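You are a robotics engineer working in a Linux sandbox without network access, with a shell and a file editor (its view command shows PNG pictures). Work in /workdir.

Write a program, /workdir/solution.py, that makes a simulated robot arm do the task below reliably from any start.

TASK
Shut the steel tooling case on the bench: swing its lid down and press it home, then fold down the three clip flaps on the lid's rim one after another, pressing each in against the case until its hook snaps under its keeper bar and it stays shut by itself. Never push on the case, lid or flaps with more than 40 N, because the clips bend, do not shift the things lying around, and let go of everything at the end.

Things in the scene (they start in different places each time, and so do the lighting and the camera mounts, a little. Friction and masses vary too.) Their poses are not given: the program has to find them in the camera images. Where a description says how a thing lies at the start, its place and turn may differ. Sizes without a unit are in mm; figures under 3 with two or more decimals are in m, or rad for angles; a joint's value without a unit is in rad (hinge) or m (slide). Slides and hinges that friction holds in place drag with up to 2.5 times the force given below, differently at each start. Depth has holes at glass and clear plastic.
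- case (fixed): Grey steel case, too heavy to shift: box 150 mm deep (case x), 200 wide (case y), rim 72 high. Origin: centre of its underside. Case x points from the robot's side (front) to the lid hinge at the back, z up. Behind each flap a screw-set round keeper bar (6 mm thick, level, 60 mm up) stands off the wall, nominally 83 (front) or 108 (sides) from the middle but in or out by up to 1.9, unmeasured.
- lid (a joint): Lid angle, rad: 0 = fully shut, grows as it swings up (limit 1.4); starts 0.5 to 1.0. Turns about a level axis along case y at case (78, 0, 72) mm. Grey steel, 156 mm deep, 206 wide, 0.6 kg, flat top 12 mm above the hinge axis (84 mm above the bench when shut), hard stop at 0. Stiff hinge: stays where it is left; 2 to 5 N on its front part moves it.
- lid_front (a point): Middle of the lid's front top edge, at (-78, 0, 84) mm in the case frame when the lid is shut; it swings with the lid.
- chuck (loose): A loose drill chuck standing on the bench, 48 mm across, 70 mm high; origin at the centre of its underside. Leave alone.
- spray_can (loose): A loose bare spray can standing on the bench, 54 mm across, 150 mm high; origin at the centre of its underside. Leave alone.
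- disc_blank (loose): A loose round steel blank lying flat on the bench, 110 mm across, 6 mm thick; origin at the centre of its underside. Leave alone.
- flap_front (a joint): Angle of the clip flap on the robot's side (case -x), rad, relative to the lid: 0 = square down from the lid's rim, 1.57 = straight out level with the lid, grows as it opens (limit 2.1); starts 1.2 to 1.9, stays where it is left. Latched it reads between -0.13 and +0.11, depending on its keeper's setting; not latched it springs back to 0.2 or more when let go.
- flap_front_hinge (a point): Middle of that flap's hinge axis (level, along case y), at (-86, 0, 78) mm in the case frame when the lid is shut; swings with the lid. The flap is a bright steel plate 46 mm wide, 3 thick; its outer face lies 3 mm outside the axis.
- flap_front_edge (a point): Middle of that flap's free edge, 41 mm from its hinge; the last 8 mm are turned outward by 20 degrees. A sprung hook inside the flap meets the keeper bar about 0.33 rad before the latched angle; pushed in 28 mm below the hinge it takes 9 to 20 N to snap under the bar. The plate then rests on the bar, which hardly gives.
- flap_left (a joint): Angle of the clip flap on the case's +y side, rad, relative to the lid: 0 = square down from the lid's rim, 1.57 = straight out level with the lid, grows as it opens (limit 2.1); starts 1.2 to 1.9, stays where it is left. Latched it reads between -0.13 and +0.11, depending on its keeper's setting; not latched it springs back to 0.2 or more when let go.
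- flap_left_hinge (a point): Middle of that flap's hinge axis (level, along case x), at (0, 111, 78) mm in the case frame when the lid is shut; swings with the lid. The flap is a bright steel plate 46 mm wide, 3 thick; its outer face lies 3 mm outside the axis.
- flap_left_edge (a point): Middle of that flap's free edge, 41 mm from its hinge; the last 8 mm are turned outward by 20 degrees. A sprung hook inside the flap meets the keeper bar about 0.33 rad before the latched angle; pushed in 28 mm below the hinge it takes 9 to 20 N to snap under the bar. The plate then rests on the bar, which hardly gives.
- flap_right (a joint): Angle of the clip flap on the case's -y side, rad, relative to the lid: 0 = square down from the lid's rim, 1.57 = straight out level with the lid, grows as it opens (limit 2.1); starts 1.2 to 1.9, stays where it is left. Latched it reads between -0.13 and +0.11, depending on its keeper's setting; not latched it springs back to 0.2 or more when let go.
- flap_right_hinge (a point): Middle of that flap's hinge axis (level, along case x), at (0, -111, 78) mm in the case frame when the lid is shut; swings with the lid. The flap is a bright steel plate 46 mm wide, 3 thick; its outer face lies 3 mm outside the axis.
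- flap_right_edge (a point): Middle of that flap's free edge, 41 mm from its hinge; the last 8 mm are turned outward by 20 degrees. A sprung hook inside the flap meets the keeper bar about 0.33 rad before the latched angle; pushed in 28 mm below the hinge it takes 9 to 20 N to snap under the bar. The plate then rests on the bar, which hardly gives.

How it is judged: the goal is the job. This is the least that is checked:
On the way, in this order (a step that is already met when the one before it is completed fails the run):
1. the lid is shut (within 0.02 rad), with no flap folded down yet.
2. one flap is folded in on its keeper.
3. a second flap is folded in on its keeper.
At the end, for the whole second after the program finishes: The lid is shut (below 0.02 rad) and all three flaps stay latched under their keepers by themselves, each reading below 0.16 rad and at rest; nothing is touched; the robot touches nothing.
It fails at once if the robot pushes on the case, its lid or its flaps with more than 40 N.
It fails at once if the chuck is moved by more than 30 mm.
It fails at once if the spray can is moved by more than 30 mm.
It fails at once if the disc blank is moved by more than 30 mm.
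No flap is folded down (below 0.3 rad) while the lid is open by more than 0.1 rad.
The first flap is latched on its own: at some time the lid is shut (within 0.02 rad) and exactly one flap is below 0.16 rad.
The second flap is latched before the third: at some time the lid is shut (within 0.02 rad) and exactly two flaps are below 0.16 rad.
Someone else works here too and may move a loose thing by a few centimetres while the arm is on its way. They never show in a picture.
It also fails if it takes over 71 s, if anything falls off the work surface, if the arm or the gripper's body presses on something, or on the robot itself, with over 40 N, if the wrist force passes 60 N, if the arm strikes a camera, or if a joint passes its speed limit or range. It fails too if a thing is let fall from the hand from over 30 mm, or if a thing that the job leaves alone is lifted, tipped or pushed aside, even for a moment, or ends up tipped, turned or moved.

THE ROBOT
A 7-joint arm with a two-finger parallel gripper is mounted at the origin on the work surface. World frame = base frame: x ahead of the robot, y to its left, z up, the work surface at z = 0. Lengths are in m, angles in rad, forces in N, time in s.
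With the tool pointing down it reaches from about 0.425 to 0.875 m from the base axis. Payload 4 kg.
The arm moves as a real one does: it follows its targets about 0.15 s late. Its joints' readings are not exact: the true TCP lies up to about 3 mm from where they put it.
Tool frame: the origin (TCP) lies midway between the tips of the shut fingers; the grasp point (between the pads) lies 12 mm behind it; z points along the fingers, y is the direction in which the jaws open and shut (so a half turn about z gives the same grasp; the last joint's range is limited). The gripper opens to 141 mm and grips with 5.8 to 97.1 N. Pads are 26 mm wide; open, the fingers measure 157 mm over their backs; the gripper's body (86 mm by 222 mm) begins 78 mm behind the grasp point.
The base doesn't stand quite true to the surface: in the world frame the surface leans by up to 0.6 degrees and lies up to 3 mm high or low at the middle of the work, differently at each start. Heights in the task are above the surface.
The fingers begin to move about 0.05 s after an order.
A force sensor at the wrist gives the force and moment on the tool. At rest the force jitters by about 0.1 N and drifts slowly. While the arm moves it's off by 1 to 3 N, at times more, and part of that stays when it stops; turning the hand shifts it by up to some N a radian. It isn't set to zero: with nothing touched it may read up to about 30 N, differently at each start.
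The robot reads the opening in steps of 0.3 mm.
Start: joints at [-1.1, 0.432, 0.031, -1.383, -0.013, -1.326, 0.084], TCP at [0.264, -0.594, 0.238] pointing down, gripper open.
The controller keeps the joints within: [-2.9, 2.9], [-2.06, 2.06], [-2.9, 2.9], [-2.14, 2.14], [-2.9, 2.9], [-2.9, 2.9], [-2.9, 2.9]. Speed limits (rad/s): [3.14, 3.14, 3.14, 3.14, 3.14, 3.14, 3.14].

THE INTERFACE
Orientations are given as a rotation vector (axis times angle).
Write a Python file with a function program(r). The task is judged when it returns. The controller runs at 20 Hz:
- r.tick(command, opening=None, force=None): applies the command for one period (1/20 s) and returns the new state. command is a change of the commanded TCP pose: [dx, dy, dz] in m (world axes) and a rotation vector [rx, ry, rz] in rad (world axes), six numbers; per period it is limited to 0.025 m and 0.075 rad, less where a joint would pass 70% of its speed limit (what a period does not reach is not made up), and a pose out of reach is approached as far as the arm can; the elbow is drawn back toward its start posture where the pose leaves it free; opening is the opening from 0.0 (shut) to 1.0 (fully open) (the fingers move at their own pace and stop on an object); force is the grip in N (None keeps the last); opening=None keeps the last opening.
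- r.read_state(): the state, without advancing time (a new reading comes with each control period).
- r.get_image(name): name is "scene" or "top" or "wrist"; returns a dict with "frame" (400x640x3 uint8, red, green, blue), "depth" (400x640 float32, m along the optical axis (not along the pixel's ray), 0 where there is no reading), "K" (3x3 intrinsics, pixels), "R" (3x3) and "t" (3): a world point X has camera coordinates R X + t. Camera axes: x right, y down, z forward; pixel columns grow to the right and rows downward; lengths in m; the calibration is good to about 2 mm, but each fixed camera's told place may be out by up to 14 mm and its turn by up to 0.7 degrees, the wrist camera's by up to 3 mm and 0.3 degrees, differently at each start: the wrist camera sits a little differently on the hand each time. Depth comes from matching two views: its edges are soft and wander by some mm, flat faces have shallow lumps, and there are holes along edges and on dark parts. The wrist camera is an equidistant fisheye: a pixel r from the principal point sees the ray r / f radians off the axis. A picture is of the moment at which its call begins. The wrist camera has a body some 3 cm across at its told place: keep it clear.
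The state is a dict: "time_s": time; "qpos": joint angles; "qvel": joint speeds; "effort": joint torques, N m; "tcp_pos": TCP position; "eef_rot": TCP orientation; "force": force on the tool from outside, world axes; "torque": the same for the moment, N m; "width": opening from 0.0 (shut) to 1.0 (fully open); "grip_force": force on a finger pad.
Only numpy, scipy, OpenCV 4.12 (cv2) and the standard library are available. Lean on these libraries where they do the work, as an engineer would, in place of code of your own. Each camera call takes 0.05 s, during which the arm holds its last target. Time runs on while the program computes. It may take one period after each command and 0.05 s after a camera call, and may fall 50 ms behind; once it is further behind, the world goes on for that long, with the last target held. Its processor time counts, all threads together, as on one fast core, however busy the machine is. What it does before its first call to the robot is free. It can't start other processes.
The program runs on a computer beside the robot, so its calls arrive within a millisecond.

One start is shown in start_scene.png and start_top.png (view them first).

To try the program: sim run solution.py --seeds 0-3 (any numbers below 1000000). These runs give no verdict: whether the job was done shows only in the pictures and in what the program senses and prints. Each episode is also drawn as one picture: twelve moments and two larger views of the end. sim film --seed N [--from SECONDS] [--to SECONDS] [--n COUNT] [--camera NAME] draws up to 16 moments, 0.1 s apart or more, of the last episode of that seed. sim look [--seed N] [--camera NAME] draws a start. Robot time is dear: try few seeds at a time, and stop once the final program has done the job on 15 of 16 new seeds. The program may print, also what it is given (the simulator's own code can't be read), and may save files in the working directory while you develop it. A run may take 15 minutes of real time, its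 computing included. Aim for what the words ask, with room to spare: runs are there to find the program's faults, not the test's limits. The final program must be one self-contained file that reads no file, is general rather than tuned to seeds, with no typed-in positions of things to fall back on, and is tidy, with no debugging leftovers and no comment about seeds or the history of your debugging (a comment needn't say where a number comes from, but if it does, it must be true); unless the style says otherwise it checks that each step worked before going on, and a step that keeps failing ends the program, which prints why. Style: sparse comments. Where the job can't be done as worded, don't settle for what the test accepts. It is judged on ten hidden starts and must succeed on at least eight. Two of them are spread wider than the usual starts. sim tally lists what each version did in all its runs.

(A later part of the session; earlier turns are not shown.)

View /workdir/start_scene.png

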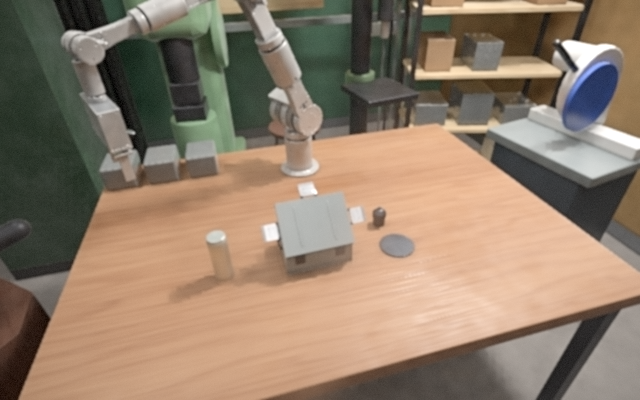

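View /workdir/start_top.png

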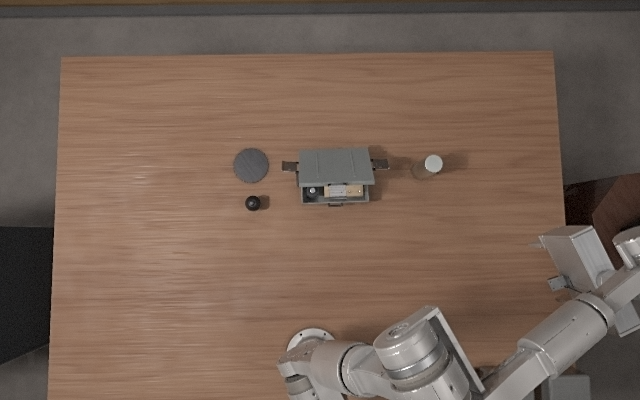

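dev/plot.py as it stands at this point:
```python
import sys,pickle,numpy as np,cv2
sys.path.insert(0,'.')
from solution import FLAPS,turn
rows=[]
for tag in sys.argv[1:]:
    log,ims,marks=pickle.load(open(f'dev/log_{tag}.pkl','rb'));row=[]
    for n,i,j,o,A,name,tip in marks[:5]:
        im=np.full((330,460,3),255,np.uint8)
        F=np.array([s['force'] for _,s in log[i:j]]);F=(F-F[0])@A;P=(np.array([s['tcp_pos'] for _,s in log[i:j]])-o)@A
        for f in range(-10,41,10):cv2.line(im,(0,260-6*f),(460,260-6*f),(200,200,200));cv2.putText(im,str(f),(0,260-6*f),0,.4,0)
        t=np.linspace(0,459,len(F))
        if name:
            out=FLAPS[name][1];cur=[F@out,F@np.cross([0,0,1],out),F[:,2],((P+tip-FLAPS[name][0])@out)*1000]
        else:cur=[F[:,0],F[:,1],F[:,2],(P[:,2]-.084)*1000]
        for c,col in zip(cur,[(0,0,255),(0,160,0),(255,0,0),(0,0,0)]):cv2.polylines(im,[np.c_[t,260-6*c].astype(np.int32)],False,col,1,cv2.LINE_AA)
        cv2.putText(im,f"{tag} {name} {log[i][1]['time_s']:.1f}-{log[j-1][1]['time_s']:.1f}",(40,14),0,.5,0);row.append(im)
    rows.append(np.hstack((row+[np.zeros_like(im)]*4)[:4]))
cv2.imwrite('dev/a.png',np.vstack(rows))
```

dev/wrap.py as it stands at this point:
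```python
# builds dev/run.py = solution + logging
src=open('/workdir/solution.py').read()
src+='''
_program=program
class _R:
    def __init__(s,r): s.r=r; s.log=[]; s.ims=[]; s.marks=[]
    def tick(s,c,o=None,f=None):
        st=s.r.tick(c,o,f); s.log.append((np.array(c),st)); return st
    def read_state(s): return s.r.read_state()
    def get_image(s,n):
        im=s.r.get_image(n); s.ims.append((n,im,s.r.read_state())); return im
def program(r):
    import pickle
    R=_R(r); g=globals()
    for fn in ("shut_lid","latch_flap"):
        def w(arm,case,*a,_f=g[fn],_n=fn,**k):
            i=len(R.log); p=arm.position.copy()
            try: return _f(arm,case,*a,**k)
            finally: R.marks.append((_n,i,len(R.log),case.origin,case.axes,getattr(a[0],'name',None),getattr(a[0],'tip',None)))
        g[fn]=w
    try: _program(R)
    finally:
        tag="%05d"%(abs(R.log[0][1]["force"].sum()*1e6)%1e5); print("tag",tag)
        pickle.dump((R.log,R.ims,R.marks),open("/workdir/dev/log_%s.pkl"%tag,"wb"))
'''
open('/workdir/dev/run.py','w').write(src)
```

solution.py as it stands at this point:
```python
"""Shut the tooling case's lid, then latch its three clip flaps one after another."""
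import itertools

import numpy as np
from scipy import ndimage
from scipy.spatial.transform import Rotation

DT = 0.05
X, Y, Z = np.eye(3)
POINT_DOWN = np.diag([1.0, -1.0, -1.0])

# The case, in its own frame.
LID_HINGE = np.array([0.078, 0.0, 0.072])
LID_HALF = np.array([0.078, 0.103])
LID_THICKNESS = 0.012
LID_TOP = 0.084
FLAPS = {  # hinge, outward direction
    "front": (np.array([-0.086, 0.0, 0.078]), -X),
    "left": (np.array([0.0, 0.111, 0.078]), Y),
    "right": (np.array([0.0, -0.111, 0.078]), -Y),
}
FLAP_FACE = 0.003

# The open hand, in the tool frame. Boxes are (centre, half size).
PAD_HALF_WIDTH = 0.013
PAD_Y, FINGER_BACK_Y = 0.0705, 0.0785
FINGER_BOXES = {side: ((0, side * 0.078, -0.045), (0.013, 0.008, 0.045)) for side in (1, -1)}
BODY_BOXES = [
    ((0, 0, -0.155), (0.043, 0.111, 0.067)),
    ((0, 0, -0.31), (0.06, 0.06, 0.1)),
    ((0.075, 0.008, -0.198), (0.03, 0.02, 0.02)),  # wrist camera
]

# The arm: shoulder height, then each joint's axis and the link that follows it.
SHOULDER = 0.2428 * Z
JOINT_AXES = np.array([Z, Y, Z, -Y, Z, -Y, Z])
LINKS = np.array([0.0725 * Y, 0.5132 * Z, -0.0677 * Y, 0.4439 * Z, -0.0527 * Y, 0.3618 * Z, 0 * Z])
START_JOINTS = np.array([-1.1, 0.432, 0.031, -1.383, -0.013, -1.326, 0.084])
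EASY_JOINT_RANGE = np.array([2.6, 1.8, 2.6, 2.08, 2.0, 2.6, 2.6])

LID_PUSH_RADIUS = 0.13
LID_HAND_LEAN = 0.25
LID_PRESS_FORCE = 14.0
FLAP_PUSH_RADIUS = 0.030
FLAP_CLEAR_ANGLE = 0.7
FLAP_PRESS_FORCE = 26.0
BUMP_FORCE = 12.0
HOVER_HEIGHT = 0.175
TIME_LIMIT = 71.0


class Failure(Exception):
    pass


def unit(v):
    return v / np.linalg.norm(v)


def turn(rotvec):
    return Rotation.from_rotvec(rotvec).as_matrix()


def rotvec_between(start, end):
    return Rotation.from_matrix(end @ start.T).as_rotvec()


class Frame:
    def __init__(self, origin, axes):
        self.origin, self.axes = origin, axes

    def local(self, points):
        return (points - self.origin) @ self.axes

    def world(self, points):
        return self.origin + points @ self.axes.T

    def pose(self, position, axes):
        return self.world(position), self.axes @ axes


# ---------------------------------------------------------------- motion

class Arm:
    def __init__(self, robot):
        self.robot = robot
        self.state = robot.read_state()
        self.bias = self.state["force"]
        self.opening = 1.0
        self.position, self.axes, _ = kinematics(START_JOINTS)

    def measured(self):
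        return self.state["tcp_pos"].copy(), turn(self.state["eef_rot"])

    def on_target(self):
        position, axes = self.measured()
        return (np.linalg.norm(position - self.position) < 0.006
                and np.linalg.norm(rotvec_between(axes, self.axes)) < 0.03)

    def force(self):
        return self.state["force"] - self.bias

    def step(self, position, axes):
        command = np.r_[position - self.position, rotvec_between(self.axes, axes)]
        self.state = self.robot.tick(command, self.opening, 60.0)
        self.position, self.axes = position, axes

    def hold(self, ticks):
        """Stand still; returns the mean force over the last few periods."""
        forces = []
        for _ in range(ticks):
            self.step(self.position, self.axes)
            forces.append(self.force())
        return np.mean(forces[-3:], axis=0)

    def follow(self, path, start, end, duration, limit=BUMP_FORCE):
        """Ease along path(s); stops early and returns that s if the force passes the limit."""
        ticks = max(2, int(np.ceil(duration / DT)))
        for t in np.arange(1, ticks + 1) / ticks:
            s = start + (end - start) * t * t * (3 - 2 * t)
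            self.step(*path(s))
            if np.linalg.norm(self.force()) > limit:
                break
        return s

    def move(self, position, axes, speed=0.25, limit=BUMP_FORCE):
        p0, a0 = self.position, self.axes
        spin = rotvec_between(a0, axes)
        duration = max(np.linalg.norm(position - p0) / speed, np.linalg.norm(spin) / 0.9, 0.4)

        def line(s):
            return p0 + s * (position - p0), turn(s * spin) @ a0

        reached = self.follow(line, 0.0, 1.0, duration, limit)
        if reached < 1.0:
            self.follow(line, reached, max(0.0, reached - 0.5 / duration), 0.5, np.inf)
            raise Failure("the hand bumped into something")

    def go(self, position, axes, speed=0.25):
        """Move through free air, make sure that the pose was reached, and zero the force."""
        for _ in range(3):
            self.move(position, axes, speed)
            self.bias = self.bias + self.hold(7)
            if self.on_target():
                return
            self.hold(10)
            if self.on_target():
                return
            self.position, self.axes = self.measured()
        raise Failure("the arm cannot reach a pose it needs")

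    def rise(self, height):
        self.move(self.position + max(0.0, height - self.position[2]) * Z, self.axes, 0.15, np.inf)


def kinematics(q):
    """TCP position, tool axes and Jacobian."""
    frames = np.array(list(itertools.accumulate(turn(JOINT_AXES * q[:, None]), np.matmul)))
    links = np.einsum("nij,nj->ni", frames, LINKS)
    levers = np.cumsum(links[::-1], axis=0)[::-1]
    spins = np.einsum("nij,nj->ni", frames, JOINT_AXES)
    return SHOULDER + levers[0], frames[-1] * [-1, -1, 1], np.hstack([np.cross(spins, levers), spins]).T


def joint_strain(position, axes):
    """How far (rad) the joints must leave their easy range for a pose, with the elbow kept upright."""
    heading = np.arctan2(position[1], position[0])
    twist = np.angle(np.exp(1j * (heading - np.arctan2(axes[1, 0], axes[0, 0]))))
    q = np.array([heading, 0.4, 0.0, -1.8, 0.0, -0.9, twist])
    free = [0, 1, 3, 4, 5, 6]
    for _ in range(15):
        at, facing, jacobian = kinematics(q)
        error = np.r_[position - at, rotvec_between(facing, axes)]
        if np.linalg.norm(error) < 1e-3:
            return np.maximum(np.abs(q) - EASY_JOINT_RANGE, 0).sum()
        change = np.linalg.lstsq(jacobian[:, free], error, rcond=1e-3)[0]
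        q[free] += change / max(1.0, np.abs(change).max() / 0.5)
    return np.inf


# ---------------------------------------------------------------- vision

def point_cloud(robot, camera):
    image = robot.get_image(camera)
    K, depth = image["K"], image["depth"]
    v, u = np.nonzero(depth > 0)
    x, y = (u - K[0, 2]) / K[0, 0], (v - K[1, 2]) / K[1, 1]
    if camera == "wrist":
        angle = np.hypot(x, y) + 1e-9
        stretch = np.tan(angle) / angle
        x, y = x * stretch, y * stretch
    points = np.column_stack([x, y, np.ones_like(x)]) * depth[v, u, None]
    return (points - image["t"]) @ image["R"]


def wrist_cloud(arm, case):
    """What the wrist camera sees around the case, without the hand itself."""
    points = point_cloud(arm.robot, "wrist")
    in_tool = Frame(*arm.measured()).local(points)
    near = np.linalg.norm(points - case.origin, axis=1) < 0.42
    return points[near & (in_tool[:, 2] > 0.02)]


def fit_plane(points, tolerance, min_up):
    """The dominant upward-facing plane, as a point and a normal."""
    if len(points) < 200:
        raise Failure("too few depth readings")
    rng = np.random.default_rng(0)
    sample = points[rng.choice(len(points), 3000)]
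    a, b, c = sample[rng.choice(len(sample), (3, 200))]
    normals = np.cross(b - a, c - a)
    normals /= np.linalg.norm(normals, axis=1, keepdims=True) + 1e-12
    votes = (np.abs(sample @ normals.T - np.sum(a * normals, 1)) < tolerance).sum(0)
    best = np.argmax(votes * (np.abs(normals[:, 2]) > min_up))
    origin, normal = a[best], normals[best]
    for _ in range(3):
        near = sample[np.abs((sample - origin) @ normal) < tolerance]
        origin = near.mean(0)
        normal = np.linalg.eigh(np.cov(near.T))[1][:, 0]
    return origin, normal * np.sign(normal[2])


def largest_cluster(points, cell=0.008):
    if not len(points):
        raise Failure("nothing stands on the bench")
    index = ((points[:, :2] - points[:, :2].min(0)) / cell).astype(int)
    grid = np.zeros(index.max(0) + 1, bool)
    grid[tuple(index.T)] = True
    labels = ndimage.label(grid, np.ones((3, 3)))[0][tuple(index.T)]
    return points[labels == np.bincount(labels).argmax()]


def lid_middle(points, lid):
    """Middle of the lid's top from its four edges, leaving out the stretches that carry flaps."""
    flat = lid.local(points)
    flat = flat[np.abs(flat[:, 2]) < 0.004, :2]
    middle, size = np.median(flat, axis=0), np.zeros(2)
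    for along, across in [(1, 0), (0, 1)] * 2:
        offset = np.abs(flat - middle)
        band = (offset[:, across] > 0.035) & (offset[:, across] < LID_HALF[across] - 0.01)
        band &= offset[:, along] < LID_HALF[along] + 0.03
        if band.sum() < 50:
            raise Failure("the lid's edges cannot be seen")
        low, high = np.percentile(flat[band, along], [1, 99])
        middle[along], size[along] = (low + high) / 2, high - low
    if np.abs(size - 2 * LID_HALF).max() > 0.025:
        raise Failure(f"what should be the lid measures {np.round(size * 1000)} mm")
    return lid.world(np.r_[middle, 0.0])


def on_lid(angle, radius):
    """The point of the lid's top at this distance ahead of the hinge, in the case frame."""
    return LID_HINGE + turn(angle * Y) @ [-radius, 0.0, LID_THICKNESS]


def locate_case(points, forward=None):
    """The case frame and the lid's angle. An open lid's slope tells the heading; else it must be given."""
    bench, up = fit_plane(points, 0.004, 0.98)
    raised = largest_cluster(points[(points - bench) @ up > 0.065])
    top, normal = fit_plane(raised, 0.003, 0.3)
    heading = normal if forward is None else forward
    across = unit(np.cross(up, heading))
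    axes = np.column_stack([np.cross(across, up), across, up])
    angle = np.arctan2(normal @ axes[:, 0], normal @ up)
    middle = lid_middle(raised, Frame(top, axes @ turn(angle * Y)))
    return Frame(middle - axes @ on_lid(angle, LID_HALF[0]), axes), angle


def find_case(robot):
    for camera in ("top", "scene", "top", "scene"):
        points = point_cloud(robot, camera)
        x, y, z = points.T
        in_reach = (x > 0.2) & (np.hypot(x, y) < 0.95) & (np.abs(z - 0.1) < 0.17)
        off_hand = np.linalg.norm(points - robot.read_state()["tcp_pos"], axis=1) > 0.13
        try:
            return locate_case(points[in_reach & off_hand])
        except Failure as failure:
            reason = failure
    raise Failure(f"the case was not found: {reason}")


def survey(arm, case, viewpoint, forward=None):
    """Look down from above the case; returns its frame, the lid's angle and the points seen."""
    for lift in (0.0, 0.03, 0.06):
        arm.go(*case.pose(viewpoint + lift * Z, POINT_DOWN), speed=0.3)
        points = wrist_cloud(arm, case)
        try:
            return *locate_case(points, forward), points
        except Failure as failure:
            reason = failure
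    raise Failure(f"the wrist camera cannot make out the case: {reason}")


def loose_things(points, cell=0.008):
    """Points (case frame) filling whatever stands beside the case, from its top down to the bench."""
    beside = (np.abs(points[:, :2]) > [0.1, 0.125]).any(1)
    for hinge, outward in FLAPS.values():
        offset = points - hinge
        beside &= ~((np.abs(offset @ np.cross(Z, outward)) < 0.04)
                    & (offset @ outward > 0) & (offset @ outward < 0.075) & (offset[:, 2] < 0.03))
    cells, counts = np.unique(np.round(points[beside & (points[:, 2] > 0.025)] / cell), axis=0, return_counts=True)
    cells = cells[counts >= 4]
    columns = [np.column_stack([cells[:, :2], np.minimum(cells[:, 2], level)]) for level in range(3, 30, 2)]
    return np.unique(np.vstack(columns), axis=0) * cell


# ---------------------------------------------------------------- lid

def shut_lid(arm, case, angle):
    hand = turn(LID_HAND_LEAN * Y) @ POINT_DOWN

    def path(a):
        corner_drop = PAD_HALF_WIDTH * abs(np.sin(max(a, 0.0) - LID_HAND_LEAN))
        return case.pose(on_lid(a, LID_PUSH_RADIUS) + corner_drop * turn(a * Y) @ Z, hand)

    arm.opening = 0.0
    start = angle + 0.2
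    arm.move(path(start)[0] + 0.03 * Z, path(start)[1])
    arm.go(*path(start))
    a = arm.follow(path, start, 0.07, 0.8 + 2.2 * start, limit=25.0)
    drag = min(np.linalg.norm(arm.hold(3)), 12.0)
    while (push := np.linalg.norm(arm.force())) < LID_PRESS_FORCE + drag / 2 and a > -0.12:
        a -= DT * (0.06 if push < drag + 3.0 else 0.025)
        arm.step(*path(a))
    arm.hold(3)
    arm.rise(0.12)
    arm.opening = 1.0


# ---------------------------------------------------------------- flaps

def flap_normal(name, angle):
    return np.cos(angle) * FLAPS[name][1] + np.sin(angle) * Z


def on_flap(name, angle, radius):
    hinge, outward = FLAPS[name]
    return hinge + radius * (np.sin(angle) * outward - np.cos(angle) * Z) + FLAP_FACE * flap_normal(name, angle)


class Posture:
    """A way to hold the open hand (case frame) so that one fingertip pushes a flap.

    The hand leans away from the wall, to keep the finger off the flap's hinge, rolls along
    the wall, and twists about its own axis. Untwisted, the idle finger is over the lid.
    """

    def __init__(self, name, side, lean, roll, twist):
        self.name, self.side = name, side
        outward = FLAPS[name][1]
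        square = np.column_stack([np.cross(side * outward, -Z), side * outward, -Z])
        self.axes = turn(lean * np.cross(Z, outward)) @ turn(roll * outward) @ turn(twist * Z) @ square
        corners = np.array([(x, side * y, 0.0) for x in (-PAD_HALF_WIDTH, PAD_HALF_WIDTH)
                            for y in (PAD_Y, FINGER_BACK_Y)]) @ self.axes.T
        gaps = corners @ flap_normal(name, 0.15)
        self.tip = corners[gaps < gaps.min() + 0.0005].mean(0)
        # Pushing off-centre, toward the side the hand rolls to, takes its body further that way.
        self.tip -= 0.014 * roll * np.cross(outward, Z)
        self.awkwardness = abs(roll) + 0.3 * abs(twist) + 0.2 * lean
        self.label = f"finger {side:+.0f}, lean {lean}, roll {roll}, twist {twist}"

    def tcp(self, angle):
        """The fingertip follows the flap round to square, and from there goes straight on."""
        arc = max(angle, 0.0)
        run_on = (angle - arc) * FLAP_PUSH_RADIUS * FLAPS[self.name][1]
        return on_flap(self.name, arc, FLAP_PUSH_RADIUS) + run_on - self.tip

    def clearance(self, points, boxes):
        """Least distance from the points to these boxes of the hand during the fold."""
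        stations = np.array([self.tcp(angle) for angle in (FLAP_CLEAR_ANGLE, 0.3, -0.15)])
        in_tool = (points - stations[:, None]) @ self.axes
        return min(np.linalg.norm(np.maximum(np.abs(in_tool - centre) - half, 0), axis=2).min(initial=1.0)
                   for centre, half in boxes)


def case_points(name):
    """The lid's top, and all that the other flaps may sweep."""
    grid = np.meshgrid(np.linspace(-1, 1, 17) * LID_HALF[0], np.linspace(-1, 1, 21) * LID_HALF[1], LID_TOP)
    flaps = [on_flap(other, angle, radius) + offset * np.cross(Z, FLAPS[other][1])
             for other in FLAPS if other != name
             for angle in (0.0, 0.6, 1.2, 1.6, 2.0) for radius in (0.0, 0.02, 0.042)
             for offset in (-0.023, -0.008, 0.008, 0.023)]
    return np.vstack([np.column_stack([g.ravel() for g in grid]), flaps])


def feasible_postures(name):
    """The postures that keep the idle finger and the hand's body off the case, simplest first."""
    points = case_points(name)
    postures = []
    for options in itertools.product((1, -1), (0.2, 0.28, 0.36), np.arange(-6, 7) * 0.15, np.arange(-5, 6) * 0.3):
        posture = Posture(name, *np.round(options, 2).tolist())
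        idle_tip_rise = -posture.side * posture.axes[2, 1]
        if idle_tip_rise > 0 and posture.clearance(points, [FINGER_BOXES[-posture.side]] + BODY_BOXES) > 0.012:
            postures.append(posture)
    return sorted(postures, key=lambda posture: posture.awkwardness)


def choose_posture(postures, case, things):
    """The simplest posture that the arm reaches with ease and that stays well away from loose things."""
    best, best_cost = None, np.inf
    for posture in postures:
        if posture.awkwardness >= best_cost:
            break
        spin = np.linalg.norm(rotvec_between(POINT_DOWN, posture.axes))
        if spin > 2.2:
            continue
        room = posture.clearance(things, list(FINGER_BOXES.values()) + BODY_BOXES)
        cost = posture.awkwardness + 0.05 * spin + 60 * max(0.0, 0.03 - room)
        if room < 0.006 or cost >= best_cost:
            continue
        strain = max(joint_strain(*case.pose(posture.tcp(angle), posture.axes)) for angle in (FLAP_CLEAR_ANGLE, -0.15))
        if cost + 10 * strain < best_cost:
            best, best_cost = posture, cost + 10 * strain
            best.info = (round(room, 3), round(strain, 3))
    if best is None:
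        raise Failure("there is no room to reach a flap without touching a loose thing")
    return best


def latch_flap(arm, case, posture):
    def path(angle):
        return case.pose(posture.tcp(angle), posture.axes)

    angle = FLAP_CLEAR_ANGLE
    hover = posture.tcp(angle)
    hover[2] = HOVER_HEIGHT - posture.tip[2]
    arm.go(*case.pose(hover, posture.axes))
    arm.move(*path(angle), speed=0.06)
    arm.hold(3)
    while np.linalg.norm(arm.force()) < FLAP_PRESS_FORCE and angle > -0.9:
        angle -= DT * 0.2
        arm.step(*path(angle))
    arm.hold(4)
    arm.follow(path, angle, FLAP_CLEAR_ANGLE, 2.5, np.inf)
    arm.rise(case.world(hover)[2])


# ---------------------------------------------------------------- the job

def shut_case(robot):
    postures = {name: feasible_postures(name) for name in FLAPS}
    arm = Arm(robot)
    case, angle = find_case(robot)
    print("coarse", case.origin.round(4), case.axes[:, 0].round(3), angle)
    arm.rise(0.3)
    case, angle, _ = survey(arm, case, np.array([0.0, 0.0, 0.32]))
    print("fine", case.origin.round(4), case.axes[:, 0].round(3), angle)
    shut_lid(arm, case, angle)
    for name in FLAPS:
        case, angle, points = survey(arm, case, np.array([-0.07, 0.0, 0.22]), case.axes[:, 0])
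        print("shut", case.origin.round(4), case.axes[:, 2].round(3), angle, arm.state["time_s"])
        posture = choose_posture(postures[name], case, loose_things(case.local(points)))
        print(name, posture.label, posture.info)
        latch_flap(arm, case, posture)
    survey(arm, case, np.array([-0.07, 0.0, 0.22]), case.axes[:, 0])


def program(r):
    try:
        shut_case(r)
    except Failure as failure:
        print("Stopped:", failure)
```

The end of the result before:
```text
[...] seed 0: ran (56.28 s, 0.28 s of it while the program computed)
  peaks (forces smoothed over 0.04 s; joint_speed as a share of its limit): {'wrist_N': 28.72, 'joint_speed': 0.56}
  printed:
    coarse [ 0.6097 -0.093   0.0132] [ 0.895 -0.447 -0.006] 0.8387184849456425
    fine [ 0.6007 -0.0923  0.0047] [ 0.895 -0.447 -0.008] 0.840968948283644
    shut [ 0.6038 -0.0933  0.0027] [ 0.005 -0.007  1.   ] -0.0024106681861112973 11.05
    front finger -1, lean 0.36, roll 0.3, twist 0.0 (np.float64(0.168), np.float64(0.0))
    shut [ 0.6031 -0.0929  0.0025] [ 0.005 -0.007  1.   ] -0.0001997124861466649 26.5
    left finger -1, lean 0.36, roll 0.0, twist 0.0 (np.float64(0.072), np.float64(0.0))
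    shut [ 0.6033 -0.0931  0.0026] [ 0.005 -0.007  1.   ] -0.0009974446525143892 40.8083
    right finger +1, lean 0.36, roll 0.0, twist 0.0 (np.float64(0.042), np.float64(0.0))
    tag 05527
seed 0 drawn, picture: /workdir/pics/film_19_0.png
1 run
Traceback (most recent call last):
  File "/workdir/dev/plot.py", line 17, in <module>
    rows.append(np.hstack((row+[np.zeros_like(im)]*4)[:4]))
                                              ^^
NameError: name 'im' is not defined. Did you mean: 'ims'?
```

```bash
cd /workdir; python3 dev/plot.py 05527
```

View /workdir/dev/a.png

View /workdir/pics/film_19_0.png

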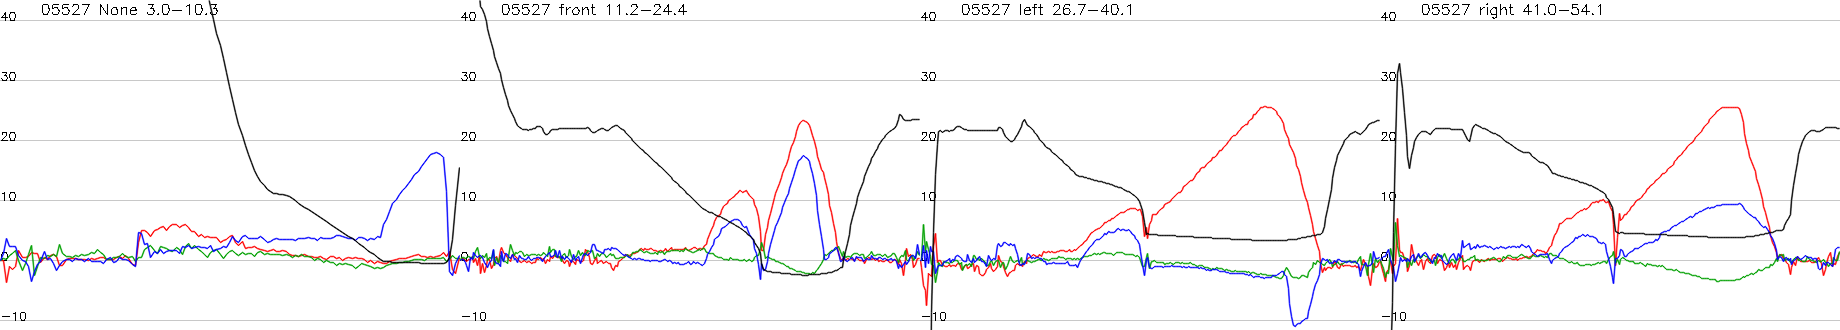

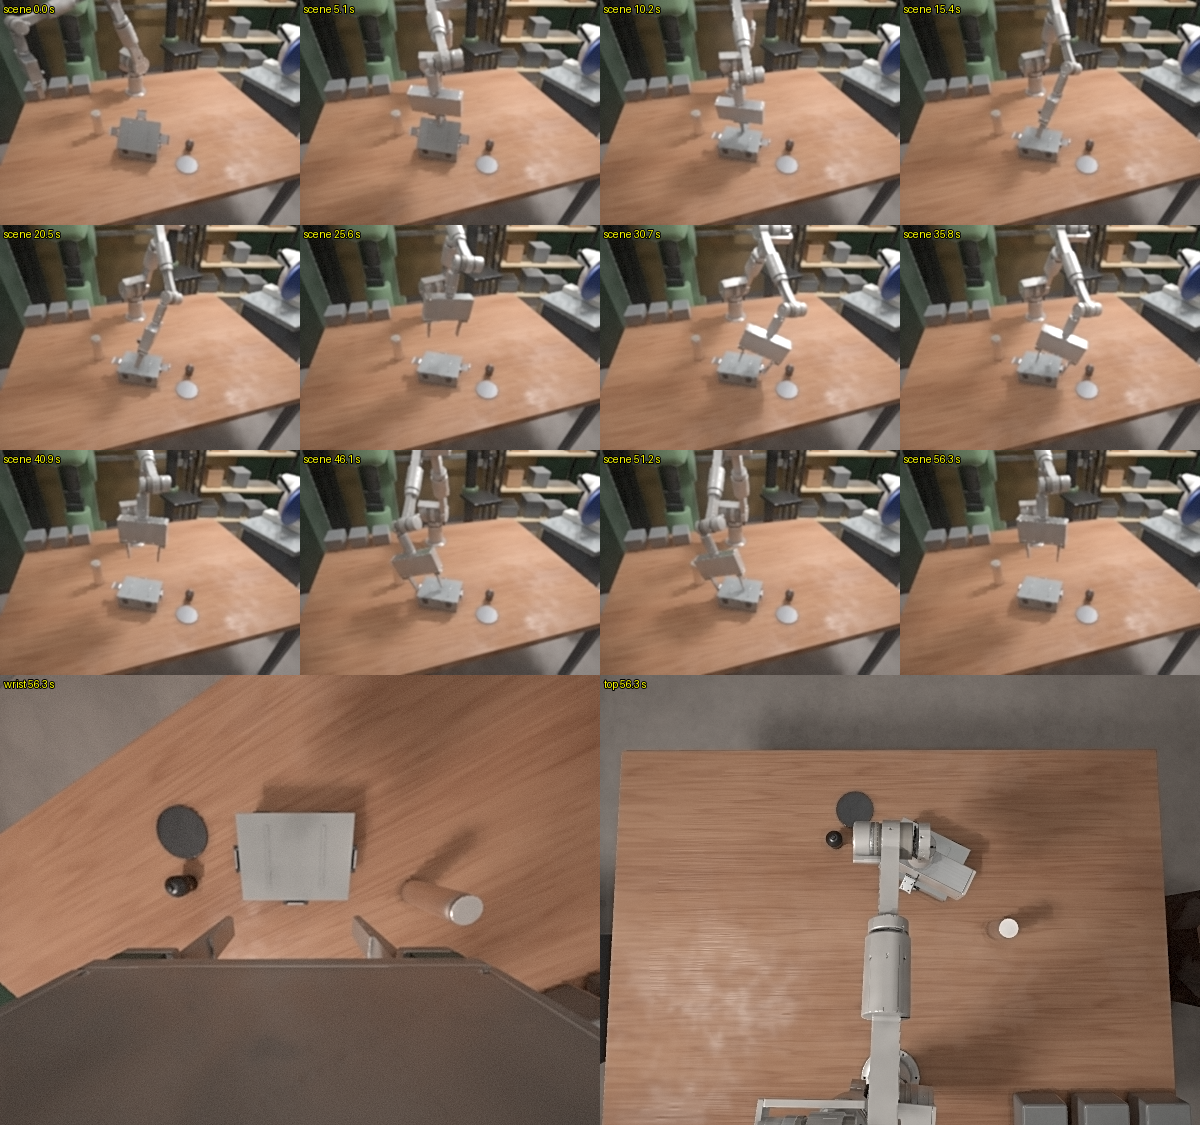

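```bash
cd /workdir; python3 - <<'E'
s=open('solution.py').read()
def rep(a,b):
    global s
    assert s.count(a)==1,a
    s=s.replace(a,b)
def between(a,b,new):
    global s
    i=s.index(a);j=s.index(b,i) if b else len(s);s=s[:i]+new+s[j:]
between("LID_PUSH_RADIUS =","class Failure",'''OPEN_LID_VIEW = np.array([0.0, 0.0, 0.32])
SHUT_LID_VIEW = np.array([-0.07, 0.0, 0.22])
HOVER_HEIGHT = 0.175
ATTEMPTS = 3
BUMP_FORCE = 16.0
MAX_FORCE = 30.0

LID_PUSH_RADIUS = 0.13
LID_HAND_LEAN = 0.25
LID_PRESS_FORCE = 19.0
LID_SHUT_ANGLE = 0.015

# A fingertip's gap is how far it is outside a flap's hinge axis.
CLEAR_GAP, SQUARE_GAP, DEEPEST_GAP = 0.022, FLAP_FACE, -0.035
FLAP_PRESS_FORCE = 25.0
FLAP_SEAT_FORCE = 12.0


''')
rep('''            self.follow(line, reached, max(0.0, reached - 0.5 / duration), 0.5, np.inf)
''','''            self.follow(line, reached, max(0.0, reached - 0.4 / duration), 0.6, np.inf)
''')
rep('''def loose_things(points, cell=0.008):''','''def flap_zone(points, name, nearest):
    """Mask of the points (case frame) in the space that a flap sweeps, from this far outside its hinge."""
    hinge, outward = FLAPS[name]
    out, along, up = ((points - hinge) @ np.column_stack([outward, np.cross(Z, outward), Z])).T
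    return (out > nearest) & (out < 0.055) & (np.abs(along) < 0.035) & (np.abs(up + 0.005) < 0.04)


def loose_things(points, cell=0.008):''')
between("    for hinge, outward in FLAPS.values():","    cells, counts",'''    for name in FLAPS:
        beside &= ~flap_zone(points, name, 0.0)
''')
between("def shut_lid","# ---------------------------------------------------------------- flaps",'''def shut_lid(arm, case, angle):
    hand = turn(LID_HAND_LEAN * Y) @ POINT_DOWN

    def path(a):
        corner_drop = PAD_HALF_WIDTH * abs(np.sin(max(a, 0.0) - LID_HAND_LEAN))
        return case.pose(on_lid(a, LID_PUSH_RADIUS) + corner_drop * turn(a * Y) @ Z, hand)

    arm.opening = 0.0
    start = angle + 0.2
    arm.move(path(start)[0] + 0.03 * Z, path(start)[1])
    arm.go(*path(start))
    a = arm.follow(path, start, 0.05, 0.8 + 2.2 * start, LID_PRESS_FORCE + 3.0)
    while (spare := LID_PRESS_FORCE - np.linalg.norm(arm.force())) > 0 and a > -0.2:
        a -= DT * np.interp(spare, [2.0, 12.0], [0.03, 0.07])
        arm.step(*path(a))
    arm.hold(3)
    arm.rise(case.origin[2] + 0.13)
    arm.opening = 1.0


''')
between("    def tcp(self, angle)","        in_tool = (points",'''    def tcp(self, gap):
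        """The fingertip slopes down with the flap at first, then runs level toward the wall."""
        hinge, outward = FLAPS[self.name]
        drop = np.interp(gap, [0.012, CLEAR_GAP], [0.030, 0.023])
        return hinge + gap * outward - drop * Z - self.tip

    def stations(self):
        return np.array([self.tcp(gap) for gap in (CLEAR_GAP, 0.012, SQUARE_GAP - 0.005)])

    def clearance(self, points, boxes):
        """Least distance from the points to these boxes of the hand during the push."""
''')
rep("(points - stations[:, None])","(points - self.stations()[:, None])")
rep("posture.tcp(angle), posture.axes)) for angle in (FLAP_CLEAR_ANGLE, -0.15))","tcp, posture.axes)) for tcp in posture.stations()[::2])")
between("def latch_flap",None,'''def latch_flap(arm, case, posture, trust_snap):
    """Fold a flap and press it in; returns whether it then stays there by itself."""
    outward = case.axes @ FLAPS[posture.name][1]

    def path(gap):
        return case.pose(posture.tcp(gap), posture.axes)

    def felt_gap():
        return (arm.state["tcp_pos"] - path(0.0)[0]) @ outward

    hover = posture.tcp(CLEAR_GAP)
    hover[2] = HOVER_HEIGHT - posture.tip[2]
    arm.go(*case.pose(hover, posture.axes))
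    arm.move(*path(CLEAR_GAP), speed=0.07)
    arm.hold(3)

    # The force climbs as the hook bends, dips at the snap, and climbs again on the bar.
    gap, peak, goal = CLEAR_GAP, 0.0, FLAP_PRESS_FORCE
    while gap > DEEPEST_GAP:
        push = arm.force() @ outward
        spare = min(goal - push, MAX_FORCE - np.linalg.norm(arm.force()))
        if spare <= 0:
            break
        if trust_snap and peak > 5.0 and push < peak - 3.0:
            goal = min(max(FLAP_SEAT_FORCE, peak), FLAP_PRESS_FORCE)
        peak = max(peak, push)
        gap -= DT * np.interp(spare, [2.0, 8.0], [0.004, 0.008])
        arm.step(*path(gap))
    arm.hold(3)
    seated = felt_gap()

    # An unlatched flap follows the finger back and keeps pushing on it.
    arm.follow(path, gap, seated + 0.004, 0.9, np.inf)
    spring = arm.hold(6) @ outward
    backed = felt_gap() - seated
    arm.follow(path, seated + 0.004, CLEAR_GAP, 0.6, np.inf)
    spring -= arm.hold(4) @ outward
    arm.rise(case.world(hover)[2])
    print(f"  peak {peak:.1f} goal {goal:.1f} gap {gap*1000:.1f} seated {seated*1000:.1f} backed {backed*1000:.1f} spring {spring:.1f}")
    return spring < 3.0 and abs(seated - SQUARE_GAP) < 0.011


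# ---------------------------------------------------------------- the job

def shut_case(arm, postures):
    case, _ = find_case(arm.robot)
    arm.rise(0.3)
    case, angle, _ = survey(arm, case, OPEN_LID_VIEW)
    print("case", case.origin.round(3), round(np.arctan2(case.axes[1, 0], case.axes[0, 0]), 2), round(angle, 2))

    for _ in range(ATTEMPTS):
        shut_lid(arm, case, angle)
        case, angle, points = survey(arm, case, SHUT_LID_VIEW, case.axes[:, 0])
        if angle < LID_SHUT_ANGLE:
            break
    else:
        raise Failure(f"the lid stays open by {angle:.3f} rad")

    for name in FLAPS:
        for attempt in range(ATTEMPTS):
            posture = choose_posture(postures[name], case, loose_things(case.local(points)))
            print(name, posture.label, np.array(posture.info))
            holds = latch_flap(arm, case, posture, trust_snap=attempt == 0)
            case, angle, points = survey(arm, case, SHUT_LID_VIEW, case.axes[:, 0])
            print(f"  lid {angle:.4f} zone", [int(flap_zone(case.local(points), n, 0.022).sum()) for n in FLAPS])
            if holds and flap_zone(case.local(points), name, 0.022).sum() < 150:
                break
        else:
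            raise Failure(f"the {name} flap does not stay latched")
    if angle > LID_SHUT_ANGLE:
        raise Failure(f"the lid has come open by {angle:.3f} rad")


def program(r):
    postures = {name: feasible_postures(name) for name in FLAPS}
    arm = Arm(r)
    try:
        shut_case(arm, postures)
        print("The lid is shut and all three flaps are latched.")
    except Failure as failure:
        print("Stopped:", failure)
        arm.rise(0.25)
''')
open('solution.py','w').write(s)
E
python3 dev/wrap.py; sim run dev/run.py --seeds 1-4
```

```text
seed 1: ran (47.18 s, 0.33 s of it while the program computed)
  peaks (forces smoothed over 0.04 s; joint_speed as a share of its limit): {'wrist_N': 21.97, 'joint_speed': 0.46}
  printed:
    case [0.608 0.195 0.002] 0.15 0.58
    front finger +1, lean 0.36, roll 0.0, twist 0.0 [0.174 0.   ]
      peak 11.4 goal 12.0 gap -2.9 seated 1.3 backed 3.3 spring 0.0
      lid -0.0011 zone [0, 598, 485]
    left finger -1, lean 0.36, roll -0.15, twist 0.0 [0.024 0.   ]
      peak 12.9 goal 12.9 gap -15.0 seated -3.5 backed 2.3 spring 0.0
      lid -0.0005 zone [0, 0, 509]
    right finger +1, lean 0.36, roll 0.0, twist 0.0 [0.025 0.   ]
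      peak 12.0 goal 12.0 gap -7.9 seated 1.8 backed 0.8 spring -1.3
      lid -0.0005 zone [0, 0, 0]
    The lid is shut and all three flaps are latched.
    tag 70190
seed 2: ran (46.08 s, 0.28 s of it while the program computed)
  peaks (forces smoothed over 0.04 s; joint_speed as a share of its limit): {'wrist_N': 21.13, 'joint_speed': 0.41}
  printed:
    case [ 0.609 -0.065  0.   ] -0.34 0.55
    front finger +1, lean 0.36, roll -0.3, twist 0.0 [0.103 0.   ]
      peak 11.8 goal 12.0 gap -6.7 seated -1.8 backed 2.9 spring -0.2
      lid -0.0017 zone [0, 510, 649]
    left finger -1, lean 0.36, roll 0.0, twist 0.0 [0.075 0.   ]
      peak 11.8 goal 12.0 gap -5.7 seated 3.7 backed 2.2 spring 0.1
      lid -0.0010 zone [0, 0, 644]
    right finger +1, lean 0.36, roll -0.3, twist 0.0 [0.023 0.   ]
      peak 12.6 goal 12.6 gap -12.4 seated -1.2 backed 1.3 spring 0.2
      lid -0.0010 zone [0, 0, 0]
    The lid is shut and all three flaps are latched.
    tag 56655
seed 3: ran (45.4 s, 0.3 s of it while the program computed)
  peaks (forces smoothed over 0.04 s; joint_speed as a share of its limit): {'wrist_N': 21.77, 'joint_speed': 0.41}
  printed:
    case [ 0.622 -0.003 -0.   ] -0.06 0.51
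    front finger +1, lean 0.36, roll -0.15, twist 0.0 [0.096 0.   ]
      peak 11.8 goal 12.0 gap -0.8 seated 3.4 backed 3.0 spring -0.3
      lid -0.0006 zone [0, 582, 520]
    left finger -1, lean 0.36, roll 0.0, twist 0.0 [0.078 0.   ]
      peak 12.0 goal 12.0 gap -10.4 seated -1.4 backed 1.8 spring -0.8
      lid -0.0000 zone [0, 0, 520]
    right finger +1, lean 0.36, roll -0.3, twist 0.0 [0.028 0.   ]
      peak 12.1 goal 12.1 gap -8.5 seated 1.1 backed 1.2 spring 0.6
      lid 0.0003 zone [0, 0, 0]
    The lid is shut and all three flaps are latched.
    tag 47464
seed 4: ran (46.93 s, 0.43 s of it while the program computed)
  peaks (forces smoothed over 0.04 s; joint_speed as a share of its limit): {'wrist_N': 22.31, 'joint_speed': 0.38}
  printed:
    case [0.562 0.1   0.002] -0.16 0.68
    front finger -1, lean 0.36, roll 0.45, twist 0.0 [0.036 0.   ]
      peak 11.5 goal 12.0 gap -4.9 seated 0.3 backed 3.6 spring 0.4
      lid -0.0005 zone [0, 600, 647]
    left finger -1, lean 0.36, roll 0.0, twist 0.0 [0.03 0.  ]
      peak 11.9 goal 12.0 gap -5.8 seated 1.6 backed 1.8 spring -0.2
      lid -0.0013 zone [0, 0, 643]
    right finger +1, lean 0.2, roll -0.75, twist 0.3 [0.02 0.  ]
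      peak 12.7 goal 12.7 gap -10.4 seated -0.4 backed 2.6 spring -0.8
      lid -0.0013 zone [0, 0, 0]
    The lid is shut and all three flaps are latched.
    tag 28072
seed 1 drawn, picture: /workdir/pics/film_23_1.png
seed 2 drawn, picture: /workdir/pics/film_23_2.png
seed 3 drawn, picture: /workdir/pics/film_23_3.png
seed 4 drawn, picture: /workdir/pics/film_23_4.png
4 run
```

```bash
cd /workdir; python3 dev/plot.py 70190 56655 47464 28072; cat > dev/things.py <<'E'
import sys,pickle,numpy as np,cv2
sys.path.insert(0,'.')
from solution import *
from scipy.cluster.hierarchy import fclusterdata
rows=[]
for tag in sys.argv[1:]:
    log,ims,marks=pickle.load(open(f'dev/log_{tag}.pkl','rb'));case=Frame(*marks[-1][3:5]);row=[]
    for n,im,s in ims:
        class A: pass
        a=A();a.robot=A();a.robot.get_image=lambda _:im;a.measured=lambda:(s['tcp_pos'],turn(s['eef_rot']))
        P=case.local(wrist_cloud(a,case) if n=='wrist' else point_cloud(a.robot,n))
        o=[]
        for sg,h in((-1,.15),(1,.07)):
            q=P[(P[:,1]*sg>.175)&(P[:,1]*sg<.36)&(abs(P[:,0])<.2)&(abs(P[:,2]-h)<.012)];o.append(np.median(q[:,:2],0).round(3) if len(q) else None)
        print(tag,n,round(s['time_s'],1),*o)
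        if n=='wrist':
            f=im['frame'][...,::-1].copy()
            if s['time_s']>6:
                T=case.world(loose_things(P))@im['R'].T+im['t'];r=np.hypot(T[:,0],T[:,1]);uv=T[:,:2]/r[:,None]*np.arctan2(r,T[:,2])[:,None]*im['K'][0,0]+im['K'][:2,2]
                for u in uv:cv2.circle(f,tuple(u.astype(int)),0,(0,255,0))
            row.append(f[60:310,100:560])
    rows.append(np.hstack([row[0],row[1],row[-2],row[-1]]))
cv2.imwrite('dev/b.png',np.vstack(rows))
E
python3 dev/things.py 70190 56655 47464 28072; sim tally
```

View /workdir/dev/a.png

View /workdir/dev/b.png

```text
70190 top 0.1 [-0.007 -0.249] [-0.081  0.264]
70190 wrist 3.9 [ 0.001 -0.261] [-0.071  0.244]
70190 wrist 10.8 [ 0.    -0.258] [-0.075  0.244]
70190 wrist 23.3 [ 0.001 -0.258] [-0.074  0.244]
70190 wrist 35.0 [ 0.001 -0.258] [-0.074  0.244]
70190 wrist 45.8 [ 0.001 -0.259] [-0.074  0.244]
56655 top 0.1 [-0.036 -0.25 ] [-0.047  0.26 ]
56655 wrist 3.0 [-0.04  -0.252] [-0.053  0.254]
56655 wrist 9.7 [-0.041 -0.249] [-0.054  0.254]
56655 wrist 22.7 [-0.041 -0.249] [-0.053  0.254]
56655 wrist 33.1 [-0.041 -0.248] [-0.054  0.254]
56655 wrist 44.7 [-0.041 -0.249] [-0.053  0.254]
47464 top 0.1 [-0.083 -0.242] [-0.073  0.245]
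47464 wrist 3.2 [-0.078 -0.233] [-0.071  0.254]
47464 wrist 9.8 [-0.078 -0.23 ] [-0.072  0.255]
47464 wrist 22.1 [-0.077 -0.231] [-0.072  0.254]
47464 wrist 33.0 [-0.077 -0.23 ] [-0.071  0.254]
47464 wrist 44.0 [-0.077 -0.231] [-0.072  0.254]
28072 top 0.1 [-0.016 -0.237] [-0.057  0.266]
28072 wrist 3.5 [-0.001 -0.233] [-0.054  0.263]
28072 wrist 10.1 [-0.002 -0.23 ] [-0.053  0.262]
28072 wrist 22.9 [-0.002 -0.23 ] [-0.055  0.262]
28072 wrist 33.3 [-0.002 -0.23 ] [-0.054  0.263]
28072 wrist 45.6 [-0.002 -0.23 ] [-0.055  0.263]
version 1, dev/grab.py: 16 runs, on seeds 0-15; peak wrist force 1 N, highest fall 0 mm, largest shift of a thing to be left alone 0 mm
version 2, dev/kin.py: 1 runs, on seeds 7; peak wrist force 2 N, highest fall 0 mm, largest shift of a thing to be left alone 0 mm
version 3, dev/run.py: 1 runs, on seeds 0; peak wrist force 3 N, highest fall 0 mm, largest shift of a thing to be left alone 0 mm
version 4, dev/run.py: 1 runs, on seeds 0; peak wrist force 29 N, highest fall 0 mm, largest shift of a thing to be left alone 0 mm
version 5, dev/run.py: 4 runs, on seeds 1-4; peak wrist force 22 N, highest fall 0 mm, largest shift of a thing to be left alone 0 mm
The program as it stands hasn't run.
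```

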